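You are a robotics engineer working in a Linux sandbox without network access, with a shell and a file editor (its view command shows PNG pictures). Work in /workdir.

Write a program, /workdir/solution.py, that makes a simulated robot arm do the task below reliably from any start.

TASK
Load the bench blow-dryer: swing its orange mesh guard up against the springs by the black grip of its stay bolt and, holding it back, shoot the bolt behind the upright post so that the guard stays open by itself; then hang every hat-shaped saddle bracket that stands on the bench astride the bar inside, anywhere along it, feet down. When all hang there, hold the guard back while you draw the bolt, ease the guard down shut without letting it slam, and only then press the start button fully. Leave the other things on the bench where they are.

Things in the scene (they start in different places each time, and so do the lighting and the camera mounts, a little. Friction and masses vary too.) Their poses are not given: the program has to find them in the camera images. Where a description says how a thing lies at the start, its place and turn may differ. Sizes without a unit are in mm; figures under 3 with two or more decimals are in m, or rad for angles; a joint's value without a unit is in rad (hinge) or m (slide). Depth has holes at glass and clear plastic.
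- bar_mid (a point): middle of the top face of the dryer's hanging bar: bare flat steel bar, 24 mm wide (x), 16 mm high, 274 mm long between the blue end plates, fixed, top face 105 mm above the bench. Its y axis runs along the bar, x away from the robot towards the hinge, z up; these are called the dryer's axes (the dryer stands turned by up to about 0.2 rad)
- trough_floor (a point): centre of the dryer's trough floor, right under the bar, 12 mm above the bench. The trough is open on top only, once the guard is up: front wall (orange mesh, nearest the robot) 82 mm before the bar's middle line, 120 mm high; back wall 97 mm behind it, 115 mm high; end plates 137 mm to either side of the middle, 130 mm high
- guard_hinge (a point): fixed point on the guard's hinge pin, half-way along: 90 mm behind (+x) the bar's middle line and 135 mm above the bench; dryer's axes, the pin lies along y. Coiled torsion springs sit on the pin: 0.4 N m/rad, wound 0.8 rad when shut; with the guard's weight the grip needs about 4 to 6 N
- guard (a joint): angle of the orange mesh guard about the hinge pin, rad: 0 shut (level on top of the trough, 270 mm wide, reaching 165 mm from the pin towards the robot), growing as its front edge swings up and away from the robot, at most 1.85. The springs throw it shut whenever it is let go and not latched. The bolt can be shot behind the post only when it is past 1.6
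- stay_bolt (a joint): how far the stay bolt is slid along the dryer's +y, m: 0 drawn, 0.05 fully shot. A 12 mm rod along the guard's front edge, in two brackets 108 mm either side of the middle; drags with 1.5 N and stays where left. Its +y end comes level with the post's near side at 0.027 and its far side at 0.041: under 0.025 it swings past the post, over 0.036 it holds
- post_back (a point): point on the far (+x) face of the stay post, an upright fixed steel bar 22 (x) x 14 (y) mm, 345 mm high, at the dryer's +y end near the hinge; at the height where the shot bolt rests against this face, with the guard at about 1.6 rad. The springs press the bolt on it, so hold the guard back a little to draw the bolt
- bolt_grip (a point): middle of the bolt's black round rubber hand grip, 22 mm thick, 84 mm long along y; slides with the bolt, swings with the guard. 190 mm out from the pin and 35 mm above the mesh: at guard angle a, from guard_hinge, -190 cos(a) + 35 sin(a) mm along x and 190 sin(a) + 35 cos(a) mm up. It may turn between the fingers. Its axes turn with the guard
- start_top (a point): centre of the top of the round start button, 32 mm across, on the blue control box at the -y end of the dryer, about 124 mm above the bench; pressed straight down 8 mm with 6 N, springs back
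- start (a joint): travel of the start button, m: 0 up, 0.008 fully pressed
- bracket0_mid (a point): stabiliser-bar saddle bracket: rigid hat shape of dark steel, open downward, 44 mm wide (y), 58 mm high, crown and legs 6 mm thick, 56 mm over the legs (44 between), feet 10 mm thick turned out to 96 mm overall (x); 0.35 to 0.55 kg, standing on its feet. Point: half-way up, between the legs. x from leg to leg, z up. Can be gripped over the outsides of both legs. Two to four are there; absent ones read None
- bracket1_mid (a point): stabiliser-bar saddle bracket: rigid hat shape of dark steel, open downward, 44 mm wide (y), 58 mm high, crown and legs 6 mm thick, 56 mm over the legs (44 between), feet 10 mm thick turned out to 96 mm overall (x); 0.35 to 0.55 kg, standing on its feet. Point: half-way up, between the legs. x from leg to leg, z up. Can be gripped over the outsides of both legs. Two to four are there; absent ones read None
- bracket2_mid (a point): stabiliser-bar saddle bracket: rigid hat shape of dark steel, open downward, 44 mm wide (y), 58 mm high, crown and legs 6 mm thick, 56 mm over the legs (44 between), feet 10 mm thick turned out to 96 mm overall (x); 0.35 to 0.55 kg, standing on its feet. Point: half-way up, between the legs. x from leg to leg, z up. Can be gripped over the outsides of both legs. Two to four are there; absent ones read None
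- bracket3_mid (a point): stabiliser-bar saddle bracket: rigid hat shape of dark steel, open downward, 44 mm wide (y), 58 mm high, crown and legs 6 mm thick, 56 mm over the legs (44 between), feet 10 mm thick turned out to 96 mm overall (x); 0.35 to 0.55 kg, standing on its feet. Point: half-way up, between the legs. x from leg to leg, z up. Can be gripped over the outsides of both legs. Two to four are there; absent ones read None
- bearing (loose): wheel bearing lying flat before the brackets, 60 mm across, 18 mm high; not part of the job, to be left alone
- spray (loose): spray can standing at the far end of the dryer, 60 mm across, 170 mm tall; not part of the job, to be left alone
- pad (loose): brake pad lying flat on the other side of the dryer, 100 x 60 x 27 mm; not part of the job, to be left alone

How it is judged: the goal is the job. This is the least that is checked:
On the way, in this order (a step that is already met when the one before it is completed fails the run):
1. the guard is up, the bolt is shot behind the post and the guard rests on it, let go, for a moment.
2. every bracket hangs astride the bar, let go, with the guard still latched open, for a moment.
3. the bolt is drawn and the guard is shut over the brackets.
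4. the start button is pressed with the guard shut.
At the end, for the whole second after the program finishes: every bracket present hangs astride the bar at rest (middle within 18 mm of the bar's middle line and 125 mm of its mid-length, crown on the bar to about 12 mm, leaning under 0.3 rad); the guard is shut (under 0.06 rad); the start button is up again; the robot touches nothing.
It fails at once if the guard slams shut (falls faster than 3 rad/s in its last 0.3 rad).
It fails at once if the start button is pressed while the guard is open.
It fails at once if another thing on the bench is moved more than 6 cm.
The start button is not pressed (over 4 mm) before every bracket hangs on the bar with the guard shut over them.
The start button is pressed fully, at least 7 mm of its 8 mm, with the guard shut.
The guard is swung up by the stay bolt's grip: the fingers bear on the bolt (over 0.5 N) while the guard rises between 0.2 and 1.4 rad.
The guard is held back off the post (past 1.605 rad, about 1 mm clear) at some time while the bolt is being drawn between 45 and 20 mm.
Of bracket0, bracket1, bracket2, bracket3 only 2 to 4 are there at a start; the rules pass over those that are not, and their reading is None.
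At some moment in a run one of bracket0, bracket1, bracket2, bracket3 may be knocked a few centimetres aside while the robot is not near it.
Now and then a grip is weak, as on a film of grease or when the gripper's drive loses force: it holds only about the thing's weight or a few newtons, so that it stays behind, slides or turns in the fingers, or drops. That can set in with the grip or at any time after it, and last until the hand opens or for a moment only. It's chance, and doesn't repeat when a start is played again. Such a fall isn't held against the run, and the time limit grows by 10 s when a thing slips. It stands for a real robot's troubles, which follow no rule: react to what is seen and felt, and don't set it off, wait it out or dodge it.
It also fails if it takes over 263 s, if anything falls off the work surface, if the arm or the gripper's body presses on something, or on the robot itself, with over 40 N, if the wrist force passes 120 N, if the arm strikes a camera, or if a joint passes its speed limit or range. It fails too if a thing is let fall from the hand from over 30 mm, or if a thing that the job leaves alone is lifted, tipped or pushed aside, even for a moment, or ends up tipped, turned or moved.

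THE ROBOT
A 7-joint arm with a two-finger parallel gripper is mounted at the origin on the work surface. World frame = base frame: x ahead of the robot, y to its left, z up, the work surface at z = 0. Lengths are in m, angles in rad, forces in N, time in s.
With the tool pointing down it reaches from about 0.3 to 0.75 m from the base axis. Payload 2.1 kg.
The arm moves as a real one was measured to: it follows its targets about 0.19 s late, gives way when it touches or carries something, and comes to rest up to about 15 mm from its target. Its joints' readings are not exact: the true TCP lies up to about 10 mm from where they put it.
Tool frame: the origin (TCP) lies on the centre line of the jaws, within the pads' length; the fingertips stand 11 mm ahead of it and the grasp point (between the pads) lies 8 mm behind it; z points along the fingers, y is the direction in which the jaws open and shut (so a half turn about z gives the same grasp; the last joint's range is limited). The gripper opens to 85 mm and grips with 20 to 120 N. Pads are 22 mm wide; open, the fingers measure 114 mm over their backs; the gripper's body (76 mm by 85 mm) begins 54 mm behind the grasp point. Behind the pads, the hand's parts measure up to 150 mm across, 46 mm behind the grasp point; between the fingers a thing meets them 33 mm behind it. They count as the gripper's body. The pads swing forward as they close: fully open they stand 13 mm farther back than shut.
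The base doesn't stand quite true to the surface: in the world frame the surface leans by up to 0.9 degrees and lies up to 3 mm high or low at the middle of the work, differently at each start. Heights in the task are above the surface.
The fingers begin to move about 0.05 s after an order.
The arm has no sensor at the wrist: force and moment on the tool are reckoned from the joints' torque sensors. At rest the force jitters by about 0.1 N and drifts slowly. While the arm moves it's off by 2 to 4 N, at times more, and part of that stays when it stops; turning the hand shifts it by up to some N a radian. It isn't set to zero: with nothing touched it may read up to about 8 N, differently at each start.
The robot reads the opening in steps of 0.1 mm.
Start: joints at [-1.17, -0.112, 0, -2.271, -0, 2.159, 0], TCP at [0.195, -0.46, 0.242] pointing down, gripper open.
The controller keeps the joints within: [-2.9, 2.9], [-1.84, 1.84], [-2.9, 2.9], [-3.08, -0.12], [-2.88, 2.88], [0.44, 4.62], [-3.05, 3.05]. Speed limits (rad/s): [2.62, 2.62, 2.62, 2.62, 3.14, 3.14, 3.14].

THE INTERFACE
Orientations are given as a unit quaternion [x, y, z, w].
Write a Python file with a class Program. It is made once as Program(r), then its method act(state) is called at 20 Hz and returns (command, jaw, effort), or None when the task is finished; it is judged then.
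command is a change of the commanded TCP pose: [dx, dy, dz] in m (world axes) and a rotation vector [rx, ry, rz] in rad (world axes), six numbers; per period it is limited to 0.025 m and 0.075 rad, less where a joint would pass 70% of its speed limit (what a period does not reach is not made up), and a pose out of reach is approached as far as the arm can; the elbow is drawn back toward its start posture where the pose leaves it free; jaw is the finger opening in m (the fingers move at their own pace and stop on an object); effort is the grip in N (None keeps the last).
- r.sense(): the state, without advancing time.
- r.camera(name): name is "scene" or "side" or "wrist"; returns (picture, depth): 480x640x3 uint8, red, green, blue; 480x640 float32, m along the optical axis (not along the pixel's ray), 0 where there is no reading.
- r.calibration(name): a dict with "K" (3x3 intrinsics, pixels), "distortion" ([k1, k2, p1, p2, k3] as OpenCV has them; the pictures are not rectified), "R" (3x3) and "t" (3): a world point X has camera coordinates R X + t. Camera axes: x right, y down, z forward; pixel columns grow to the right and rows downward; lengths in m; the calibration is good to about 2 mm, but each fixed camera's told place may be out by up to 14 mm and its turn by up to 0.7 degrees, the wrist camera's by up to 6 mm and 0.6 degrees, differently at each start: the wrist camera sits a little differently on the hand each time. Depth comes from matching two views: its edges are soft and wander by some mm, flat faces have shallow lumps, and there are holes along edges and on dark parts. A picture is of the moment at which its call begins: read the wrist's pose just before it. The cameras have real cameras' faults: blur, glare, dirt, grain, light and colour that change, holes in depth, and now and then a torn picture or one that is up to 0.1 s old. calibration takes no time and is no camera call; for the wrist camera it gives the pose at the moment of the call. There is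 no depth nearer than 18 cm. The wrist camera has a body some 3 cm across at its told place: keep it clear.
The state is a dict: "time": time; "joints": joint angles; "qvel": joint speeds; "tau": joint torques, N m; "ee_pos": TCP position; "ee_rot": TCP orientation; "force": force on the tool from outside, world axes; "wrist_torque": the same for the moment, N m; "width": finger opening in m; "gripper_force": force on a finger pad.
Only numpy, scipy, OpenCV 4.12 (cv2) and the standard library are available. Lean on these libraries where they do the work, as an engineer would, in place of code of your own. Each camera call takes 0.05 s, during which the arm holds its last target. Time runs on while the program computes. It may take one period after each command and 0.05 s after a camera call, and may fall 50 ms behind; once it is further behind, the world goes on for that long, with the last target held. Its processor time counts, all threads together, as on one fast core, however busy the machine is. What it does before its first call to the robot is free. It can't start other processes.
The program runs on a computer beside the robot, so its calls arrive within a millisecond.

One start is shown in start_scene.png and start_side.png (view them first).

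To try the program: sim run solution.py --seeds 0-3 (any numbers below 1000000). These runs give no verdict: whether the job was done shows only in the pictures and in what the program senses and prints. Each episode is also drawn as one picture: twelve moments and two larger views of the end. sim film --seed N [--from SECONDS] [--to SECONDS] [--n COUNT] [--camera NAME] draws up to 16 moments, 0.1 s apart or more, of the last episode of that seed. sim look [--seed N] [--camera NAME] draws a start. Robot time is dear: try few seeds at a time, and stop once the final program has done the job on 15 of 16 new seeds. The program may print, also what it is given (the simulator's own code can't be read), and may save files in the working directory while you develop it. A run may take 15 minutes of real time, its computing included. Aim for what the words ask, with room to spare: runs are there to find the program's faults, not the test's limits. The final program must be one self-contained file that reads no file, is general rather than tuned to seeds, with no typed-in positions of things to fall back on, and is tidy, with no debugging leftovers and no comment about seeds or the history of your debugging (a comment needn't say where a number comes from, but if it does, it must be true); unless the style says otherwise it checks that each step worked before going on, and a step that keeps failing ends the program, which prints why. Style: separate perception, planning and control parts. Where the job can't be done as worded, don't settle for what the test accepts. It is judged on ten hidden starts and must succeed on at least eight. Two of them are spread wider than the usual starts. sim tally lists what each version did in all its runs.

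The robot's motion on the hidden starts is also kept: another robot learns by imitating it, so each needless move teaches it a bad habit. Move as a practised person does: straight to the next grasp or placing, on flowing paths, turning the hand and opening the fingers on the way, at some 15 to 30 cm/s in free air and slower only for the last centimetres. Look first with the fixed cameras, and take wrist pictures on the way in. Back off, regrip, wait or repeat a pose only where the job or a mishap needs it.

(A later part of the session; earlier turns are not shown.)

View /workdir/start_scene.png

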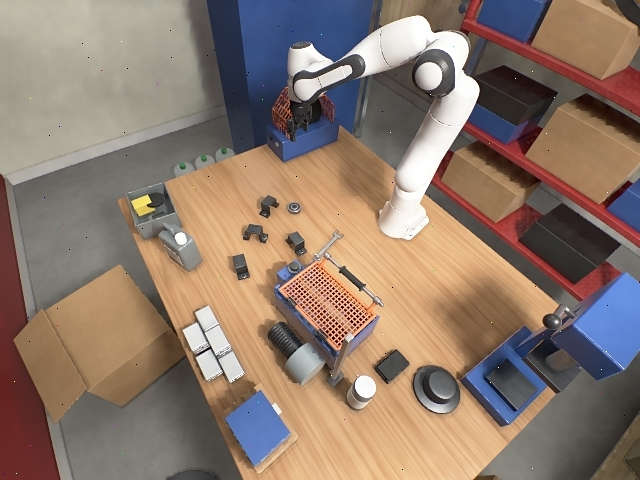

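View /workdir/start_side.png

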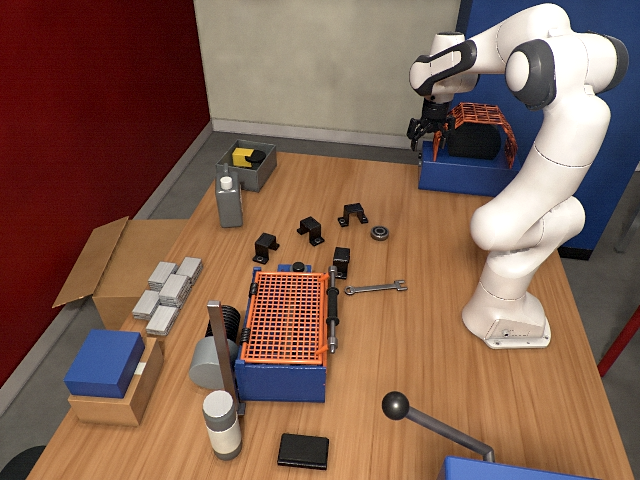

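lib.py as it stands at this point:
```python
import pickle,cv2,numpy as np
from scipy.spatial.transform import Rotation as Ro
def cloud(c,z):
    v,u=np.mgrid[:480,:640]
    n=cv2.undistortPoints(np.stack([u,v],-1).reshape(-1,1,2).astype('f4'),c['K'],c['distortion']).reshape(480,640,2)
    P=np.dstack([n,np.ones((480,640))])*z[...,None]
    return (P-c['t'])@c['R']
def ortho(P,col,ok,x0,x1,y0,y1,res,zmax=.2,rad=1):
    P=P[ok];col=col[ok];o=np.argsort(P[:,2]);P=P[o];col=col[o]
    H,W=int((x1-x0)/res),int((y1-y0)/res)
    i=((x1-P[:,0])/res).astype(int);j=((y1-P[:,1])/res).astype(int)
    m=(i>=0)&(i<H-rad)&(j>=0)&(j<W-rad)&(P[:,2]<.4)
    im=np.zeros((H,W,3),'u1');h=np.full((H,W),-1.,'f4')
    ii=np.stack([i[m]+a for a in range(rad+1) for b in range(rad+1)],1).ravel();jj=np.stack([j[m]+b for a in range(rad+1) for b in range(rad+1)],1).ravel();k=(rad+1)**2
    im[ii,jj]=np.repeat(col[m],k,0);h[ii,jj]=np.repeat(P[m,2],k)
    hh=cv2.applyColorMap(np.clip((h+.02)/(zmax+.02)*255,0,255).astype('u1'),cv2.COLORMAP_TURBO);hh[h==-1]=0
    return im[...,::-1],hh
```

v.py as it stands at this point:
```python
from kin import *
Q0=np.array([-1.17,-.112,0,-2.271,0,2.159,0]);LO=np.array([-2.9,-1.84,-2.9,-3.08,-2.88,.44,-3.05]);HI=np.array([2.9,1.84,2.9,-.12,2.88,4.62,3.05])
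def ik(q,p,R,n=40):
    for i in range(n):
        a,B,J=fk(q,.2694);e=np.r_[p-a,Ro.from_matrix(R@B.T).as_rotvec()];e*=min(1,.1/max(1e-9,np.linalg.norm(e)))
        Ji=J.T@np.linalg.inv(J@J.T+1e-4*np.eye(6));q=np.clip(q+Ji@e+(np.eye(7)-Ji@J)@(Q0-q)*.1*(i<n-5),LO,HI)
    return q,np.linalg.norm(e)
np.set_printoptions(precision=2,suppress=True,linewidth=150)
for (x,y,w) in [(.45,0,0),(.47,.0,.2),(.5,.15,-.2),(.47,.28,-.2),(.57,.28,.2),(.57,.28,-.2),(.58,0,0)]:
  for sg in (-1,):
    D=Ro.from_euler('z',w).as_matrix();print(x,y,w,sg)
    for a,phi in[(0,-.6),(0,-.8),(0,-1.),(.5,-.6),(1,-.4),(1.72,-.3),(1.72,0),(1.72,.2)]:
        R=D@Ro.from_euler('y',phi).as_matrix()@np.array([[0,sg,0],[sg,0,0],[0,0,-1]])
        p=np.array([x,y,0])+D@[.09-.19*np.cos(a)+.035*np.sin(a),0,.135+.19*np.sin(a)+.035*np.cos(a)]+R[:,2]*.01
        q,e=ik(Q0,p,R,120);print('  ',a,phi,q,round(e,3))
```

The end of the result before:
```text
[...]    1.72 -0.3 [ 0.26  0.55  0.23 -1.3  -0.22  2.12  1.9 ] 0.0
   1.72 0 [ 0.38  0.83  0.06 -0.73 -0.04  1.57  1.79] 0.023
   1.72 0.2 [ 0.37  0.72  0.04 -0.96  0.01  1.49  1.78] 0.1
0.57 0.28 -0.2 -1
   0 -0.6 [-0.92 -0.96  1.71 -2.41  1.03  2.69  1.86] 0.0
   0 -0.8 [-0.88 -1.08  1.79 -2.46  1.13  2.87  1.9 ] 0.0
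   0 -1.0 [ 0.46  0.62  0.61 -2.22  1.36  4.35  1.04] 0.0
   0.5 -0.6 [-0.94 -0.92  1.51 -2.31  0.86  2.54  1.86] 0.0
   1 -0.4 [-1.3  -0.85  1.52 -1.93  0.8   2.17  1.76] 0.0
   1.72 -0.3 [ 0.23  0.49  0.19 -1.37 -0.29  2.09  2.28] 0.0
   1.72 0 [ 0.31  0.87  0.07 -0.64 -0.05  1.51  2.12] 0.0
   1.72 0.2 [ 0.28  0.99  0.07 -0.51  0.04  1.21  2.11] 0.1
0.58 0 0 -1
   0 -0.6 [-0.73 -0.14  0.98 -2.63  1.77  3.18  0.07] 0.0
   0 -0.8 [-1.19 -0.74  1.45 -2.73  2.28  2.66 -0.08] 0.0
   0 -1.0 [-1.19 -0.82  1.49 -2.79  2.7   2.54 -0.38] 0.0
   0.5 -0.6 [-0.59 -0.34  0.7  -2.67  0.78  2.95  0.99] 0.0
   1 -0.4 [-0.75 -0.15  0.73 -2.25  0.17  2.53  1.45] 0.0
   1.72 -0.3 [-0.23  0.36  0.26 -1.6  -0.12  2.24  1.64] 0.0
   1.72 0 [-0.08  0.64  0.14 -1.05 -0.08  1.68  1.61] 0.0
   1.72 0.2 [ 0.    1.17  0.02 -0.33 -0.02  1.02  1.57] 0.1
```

```bash
cd /workdir; cat > probe2.py <<'E'
import numpy as np, pickle, time, os, cv2
from scipy.spatial.transform import Rotation as Ro
def cloud(c,z):
    v,u=np.mgrid[:480,:640]
    n=cv2.undistortPoints(np.stack([u,v],-1).reshape(-1,1,2).astype('f4'),c['K'],c['distortion']).reshape(480,640,2)
    P=np.dstack([n,np.ones((480,640))])*z[...,None]
    return (P-c['t'])@c['R']
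def level(P,ok):
    m=ok&(P[...,0]>.15)&(P[...,0]<.85)&(abs(P[...,1])<.55)&(abs(P[...,2])<.05)
    Q=P[m][::7];A=np.c_[Q[:,:2],np.ones(len(Q))];w=np.ones(len(Q),bool)
    for t in(.02,.01,.006,.005):
        k=np.linalg.lstsq(A[w],Q[w,2],rcond=None)[0];w=abs(A@k-Q[:,2])<t
    return k
def tool(w,phi): return Ro.from_euler('z',w)*Ro.from_euler('y',phi)*Ro.from_matrix([[0,-1,0],[-1,0,0],[0,0,-1]])
class Program:
    def __init__(s,r):
        s.r=r;s.log=[];s.shots=[];s.g=s.run();s.jaw=.085
    def shot(s,n='wrist'):
        st=s.r.sense();s.shots.append((n,st,s.r.calibration(n))+tuple(s.r.camera(n)))
    def go(s,p,R,T,wait=1.,shots=()):
        p0,R0=s.p,s.R;n=int(T*20);rv=(R*R0.inv()).as_rotvec()
        for i in range(1,n+1+int(wait*20)):
            u=min(1,i/n);u=u*u*(3-2*u)
            a=p0+(p-p0)*u;B=Ro.from_rotvec(rv*u)*R0
            c=np.r_[a-s.p,(B*s.R.inv()).as_rotvec()];s.p,s.R=a,B
            if i in shots: s.shot()
            yield c
    def run(s):
        st=s.r.sense();s.p=st['ee_pos'].copy();s.R=Ro.from_quat(st['ee_rot'])
        s.shot('scene');s.shot('side');s.shot()
        _,_,c,im,z=s.shots[1];P=cloud(c,z);k=level(P,z>0);P[...,2]-=P[...,:2]@k[:2]+k[2]
        f=im.astype('f4');m=(z>0)&((f[...,0]-f[...,2])>.25*f[...,0])&(abs(P[...,2]-.135)<.025)&(P[...,0]>.3)&(P[...,0]<.75)&(abs(P[...,1])<.45)
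        o=np.r_[np.median(P[m],0)[:2],0];print(o)
        yield from s.go(np.array([.45,-.3,.25]),tool(0,0),1.5,shots=(15,25));s.shot()
        yield from s.go(o+[-.08,-.02,.30],tool(0,-.1),2,shots=(25,35));s.shot()
        yield from s.go(o+[-.15,0,.26],tool(0,-.45),1.,shots=(12,));s.shot()
        s.jaw=.05
        yield from s.go(o+[-.15,0,.26],tool(0,-.7),1.);s.shot()
        s.jaw=.0
        yield from s.go(o+[0,-.17,.24],tool(0,0),1.5);s.shot()
        s.jaw=.085
        yield from s.go(s.p+[.005,0,0],s.R,.05)
        yield from s.go(s.p+[.005,0,0],s.R,.05)
        yield from s.go(s.p+[-.02,0,0],s.R,.05)
        yield from s.go(np.array([.45,-.3,.16]),tool(0,0),1.5);s.shot()
        i=0
        while os.path.exists(f'data/q{i}.pkl'): i+=1
        pickle.dump((s.log,s.shots),open(f'data/q{i}.pkl','wb'))
    def act(s,st):
        c=next(s.g,None)
        if c is None: return None
        s.log.append((st,s.p.copy(),s.R.as_quat()))
        return c,s.jaw,40
E
sim run probe2.py --seeds 0-1; sim run probe2.py --seeds 4-5
cat > plot.py <<'E'
import cv2,numpy as np
def plot(panels,fn,W=1500,H=220):
    out=[]
    for name,t,Y in panels:
        Y=np.asarray(Y,float).reshape(len(t),-1);im=np.full((H,W,3),255,'u1');lo,hi=Y.min(),Y.max()+1e-9
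        X=(50+(t-t[0])/(t[-1]-t[0])*(W-60)).astype(int)
        for v in np.linspace(lo,hi,5):
            y=int(H-15-(v-lo)/(hi-lo)*(H-30));cv2.line(im,(50,y),(W,y),(220,)*3);cv2.putText(im,'%.3g'%v,(0,y),0,.4,(0,0,0))
        stp=max(1,int((t[-1]-t[0])/25))
        for v in range(int(t[0])+1,int(t[-1])+1,stp):
            x=int(50+(v-t[0])/(t[-1]-t[0])*(W-60));cv2.line(im,(x,0),(x,H),(230,)*3);cv2.putText(im,str(v),(x,H-2),0,.4,(0,0,0))
        if lo<0<hi: y=int(H-15-(0-lo)/(hi-lo)*(H-30));cv2.line(im,(50,y),(W,y),(120,)*3)
        for k in range(Y.shape[1]):
            cv2.polylines(im,[np.c_[X,(H-15-(Y[:,k]-lo)/(hi-lo)*(H-30)).astype(int)]],False,[(0,0,255),(0,160,0),(255,0,0),(0,160,200),(200,0,200),(200,200,0),(0,0,0)][k%7],1,cv2.LINE_AA)
        cv2.putText(im,name,(60,12),0,.5,(0,0,0));out.append(im)
    cv2.imwrite(fn,np.vstack(out))
E
cat > v.py <<'E'
from lib import *
from plot import plot
log,shots=pickle.load(open('data/q0.pkl','rb'))
t=np.array([l[0]['time'] for l in log]);p=np.array([l[0]['ee_pos'] for l in log]);c=np.array([l[1] for l in log])
cd=np.stack([np.interp(t-.19,t,c[:,k]) for k in range(3)],1)
re=np.array([(Ro.from_quat(l[0]['ee_rot'])*Ro.from_quat(log[max(0,i-4)][2]).inv()).as_rotvec() for i,l in enumerate(log)])
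plot([('p',t,p),('err',t,(p-cd)*1e3),('rot',t,re),('F',t,[l[0]['force'] for l in log]),('q',t,[l[0]['joints'] for l in log]),('w',t,[l[0]['width'] for l in log])],'pics/a.png')
S=shots[2:]
for s in S:
    R=Ro.from_quat(s[1]['ee_rot']).as_matrix();c=s[2];print(s[1]['time'],(R.T@(-c['R'].T@c['t']-s[1]['ee_pos'])).round(4))
ims=[s[3][...,::-1] for s in S]
cv2.imwrite('pics/b.png',np.vstack([np.hstack(ims[i:i+3]) for i in(3,6,9)]))
E
python3 v.py
```

View /workdir/pics/a.png

View /workdir/pics/b.png

```text
seed 0: ran (19.65 s)
  peaks (forces smoothed over 0.04 s; joint_speed as a share of its limit): {'wrist_N': 1.37, 'joint_speed': 0.63}
  printed:
    [0.54257888 0.04194865 0.        ]
seed 1: ran (19.65 s)
  peaks (forces smoothed over 0.04 s; joint_speed as a share of its limit): {'wrist_N': 1.79, 'joint_speed': 0.34}
  printed:
    [0.48587332 0.25683703 0.        ]
seed 0 drawn, picture: /workdir/pics/film_10_0.png
seed 1 drawn, picture: /workdir/pics/film_10_1.png
2 run
seed 4: ran (19.65 s)
  peaks (forces smoothed over 0.04 s; joint_speed as a share of its limit): {'wrist_N': 1.71, 'joint_speed': 0.33}
  printed:
    [0.51708055 0.23586812 0.        ]
seed 5: ran (19.65 s)
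  peaks (forces smoothed over 0.04 s; joint_speed as a share of its limit): {'wrist_N': 1.67, 'joint_speed': 0.33}
  printed:
    [0.52159812 0.23164979 0.        ]
seed 4 drawn, picture: /workdir/pics/film_12_4.png
seed 5 drawn, picture: /workdir/pics/film_12_5.png
2 run
0.1 [-0.0667 -0.0015 -0.131 ]
0.85 [-0.0667 -0.0015 -0.131 ]
1.4 [-0.0667 -0.0015 -0.131 ]
2.75 [-0.0668 -0.0015 -0.131 ]
4.0 [-0.0667 -0.0015 -0.131 ]
4.55 [-0.0668 -0.0015 -0.131 ]
5.9 [-0.0667 -0.0015 -0.131 ]
6.5 [-0.0668 -0.0015 -0.131 ]
8.0 [-0.0667 -0.0015 -0.131 ]
10.05 [-0.0668 -0.0015 -0.131 ]
12.6 [-0.0667 -0.0015 -0.1309]
18.3 [-0.0667 -0.0015 -0.131 ]
```

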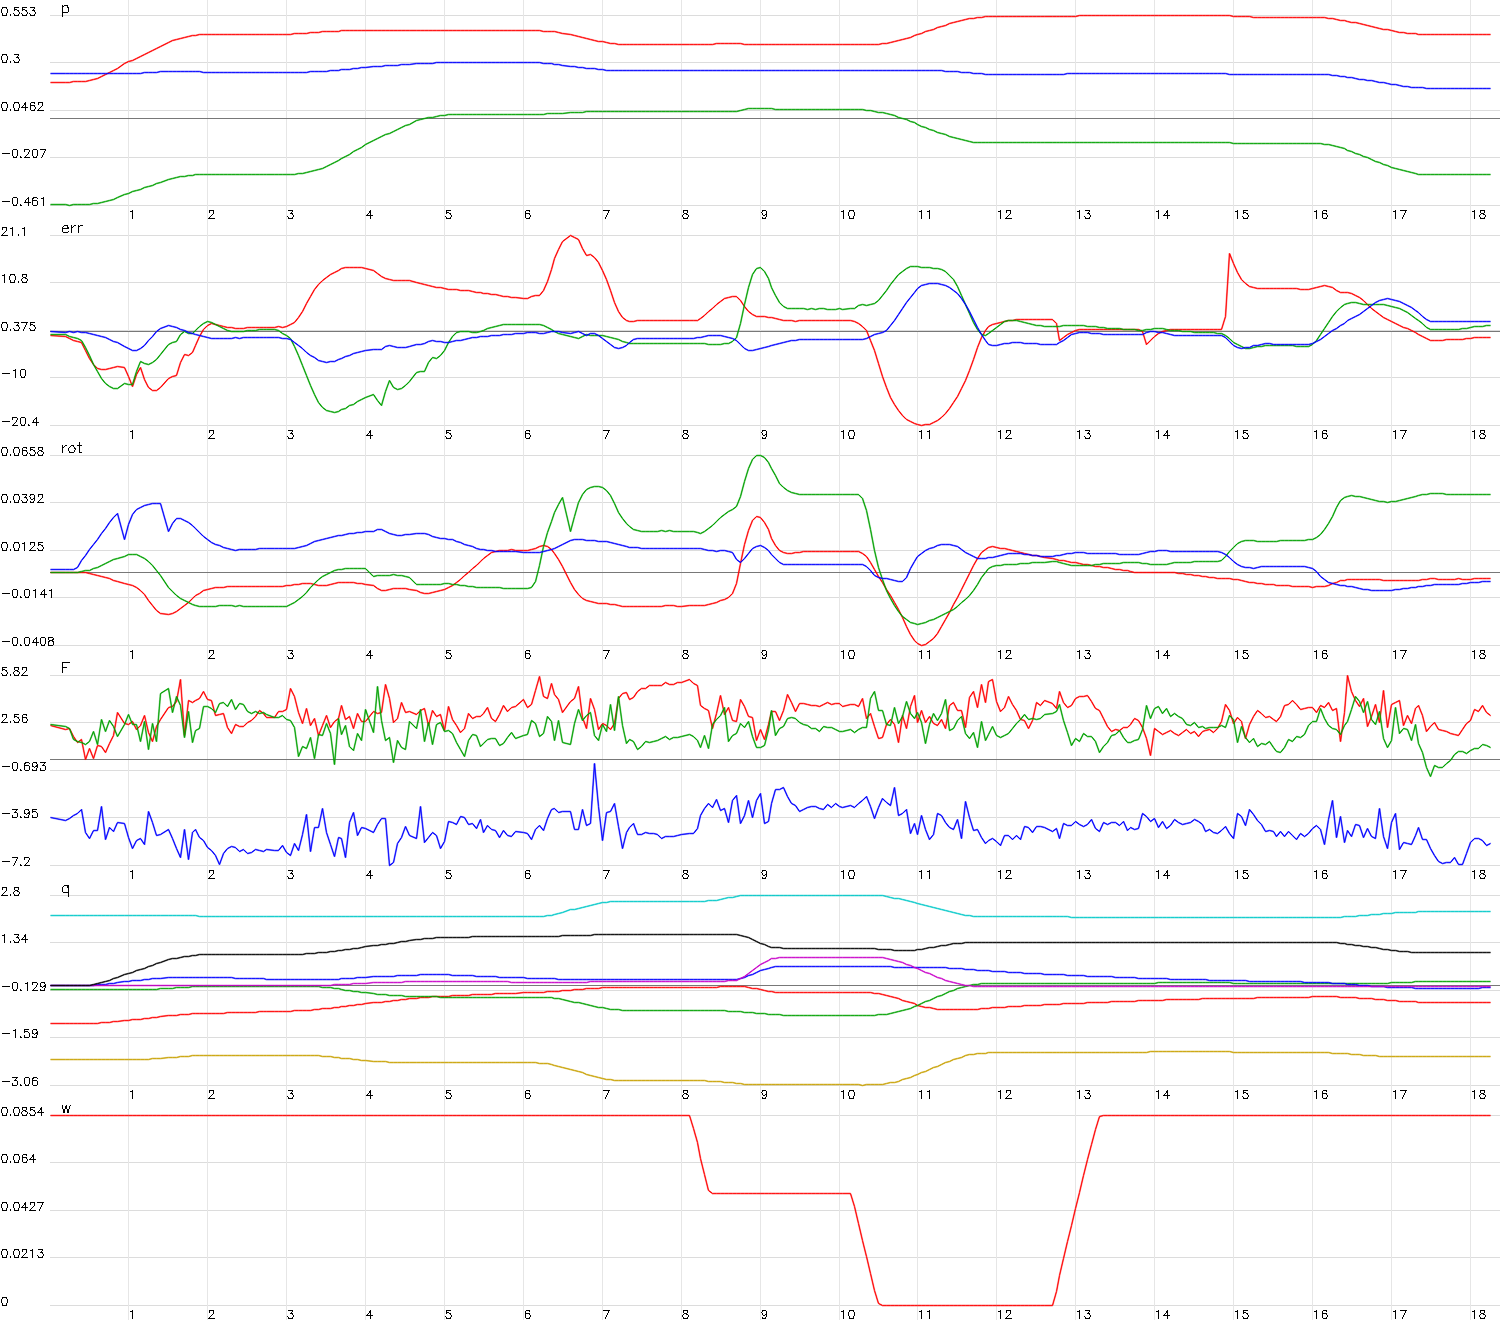

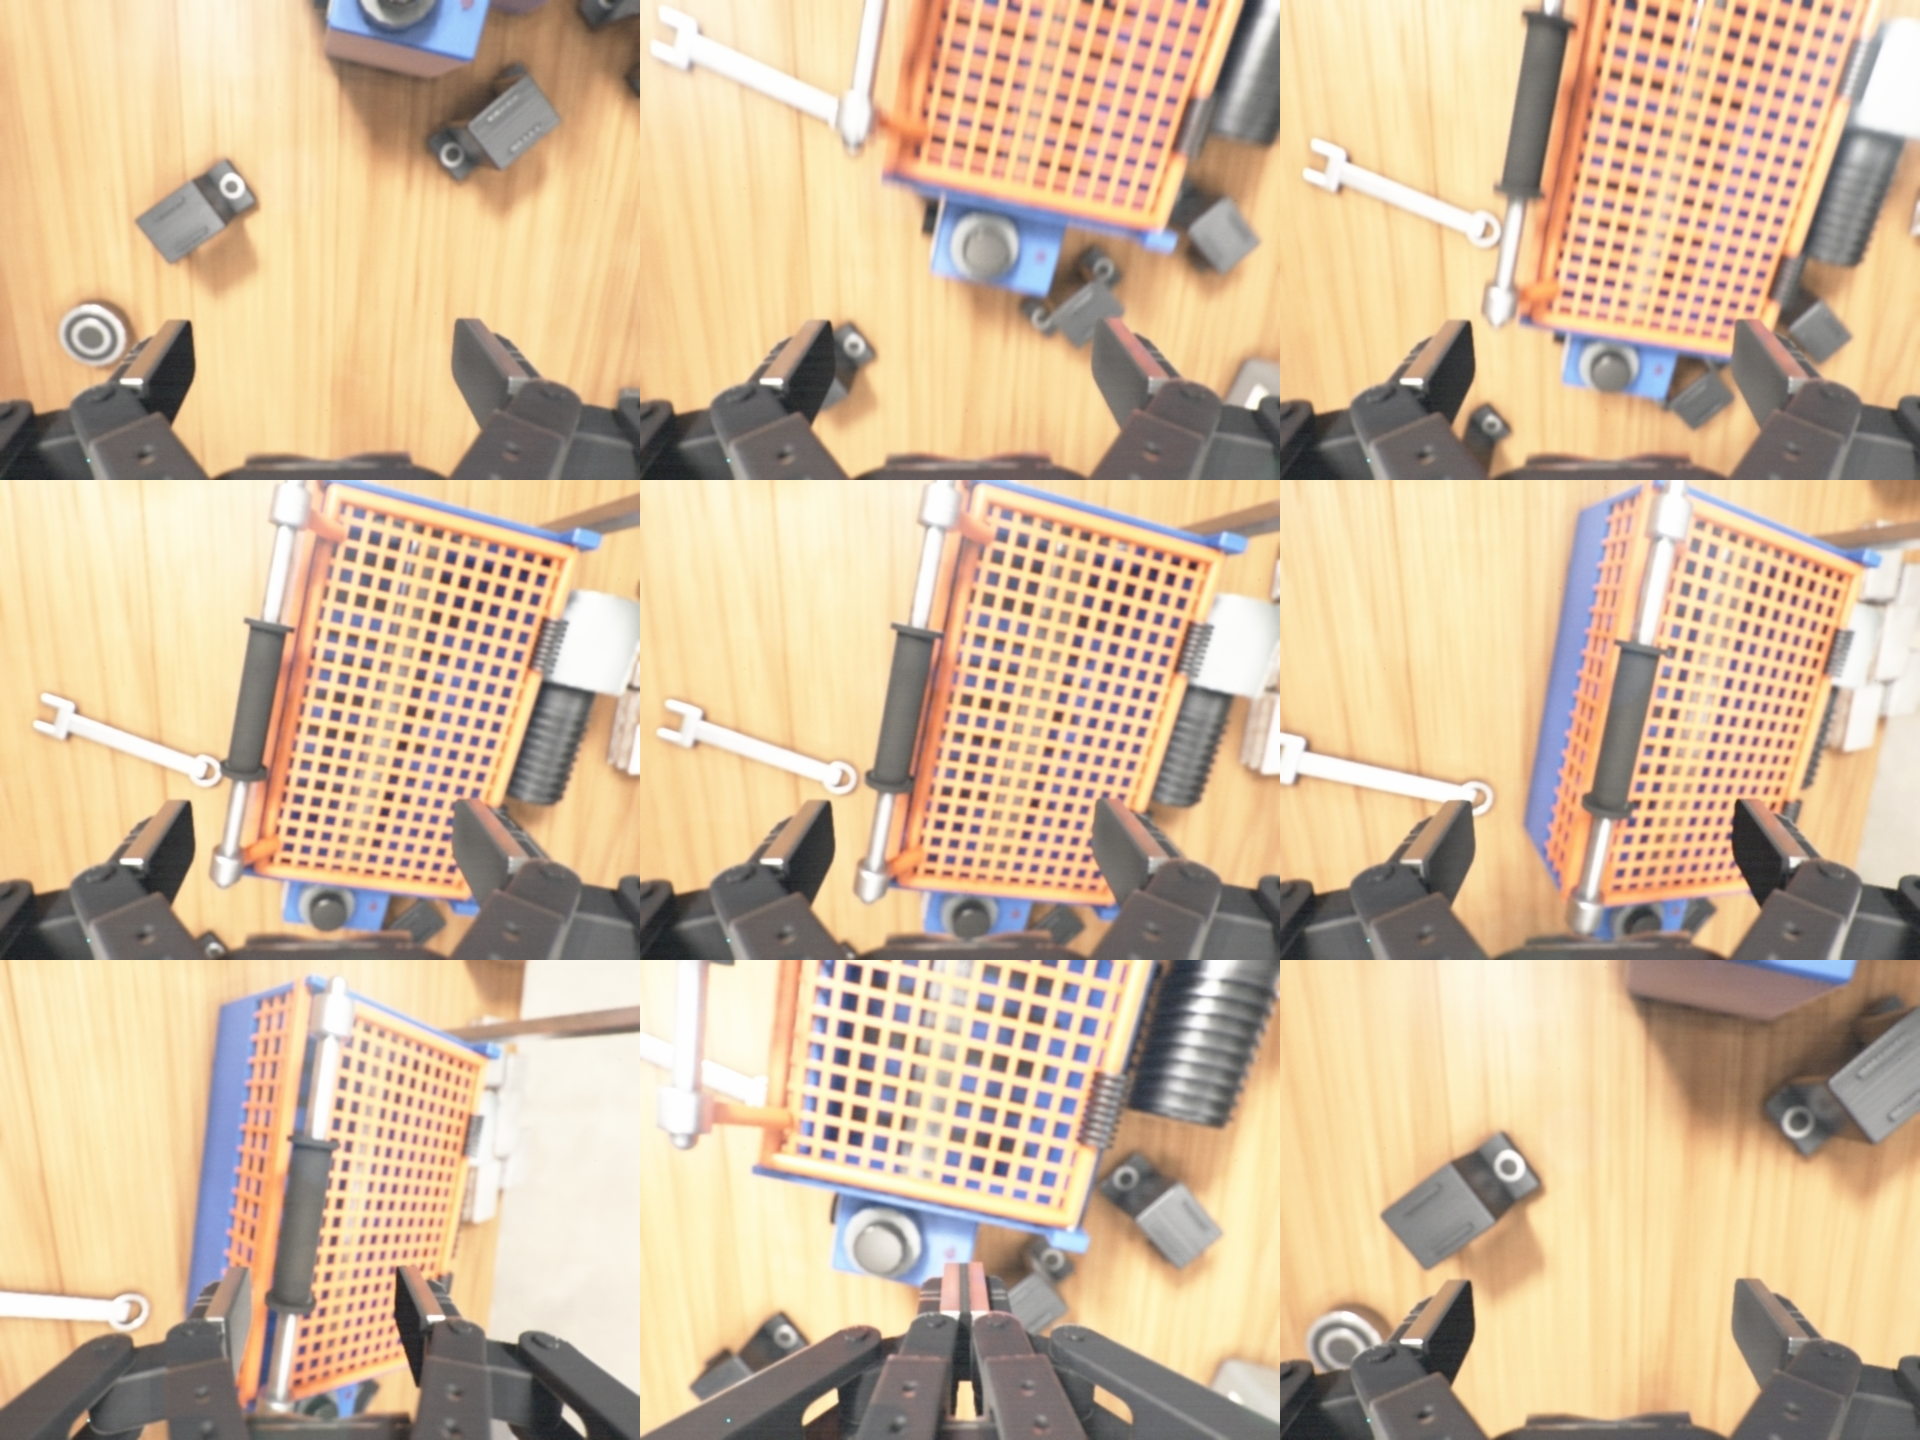

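```bash
cd /workdir; cat > v.py <<'E'
from lib import *
rows=[]
for f,o in((0,(.535,.02)),(2,(.51,.22))):
  log,shots=pickle.load(open(f'data/q{f}.pkl','rb'))
  S=shots[2:];A=[];B=[]
  for i in (5,6,8,10):
    n,st,c,im,z=S[i];a,b=ortho(cloud(c,z),im,z>0,o[0]-.2,o[0]+.24,o[1]-.28,o[1]+.2,.001);A.append(a);B.append(b)
  rows+=[np.hstack(A),np.hstack(B)]
cv2.imwrite('pics/a.png',np.vstack(rows))
ims=[]
for f in range(4):
  log,shots=pickle.load(open(f'data/q{f}.pkl','rb'))
  n,st,c,im,z=shots[2];n,st,c,im2,z2=shots[2+6]
  zz=cv2.applyColorMap(np.clip((z2-.15)/.35*255,0,255).astype('u1'),cv2.COLORMAP_TURBO); zz[z2==0]=0
  ims.append(np.hstack([im[...,::-1],im2[...,::-1],zz]))
cv2.imwrite('pics/b.png',np.vstack(ims))
E
python3 v.py
```

View /workdir/pics/a.png

View /workdir/pics/b.png

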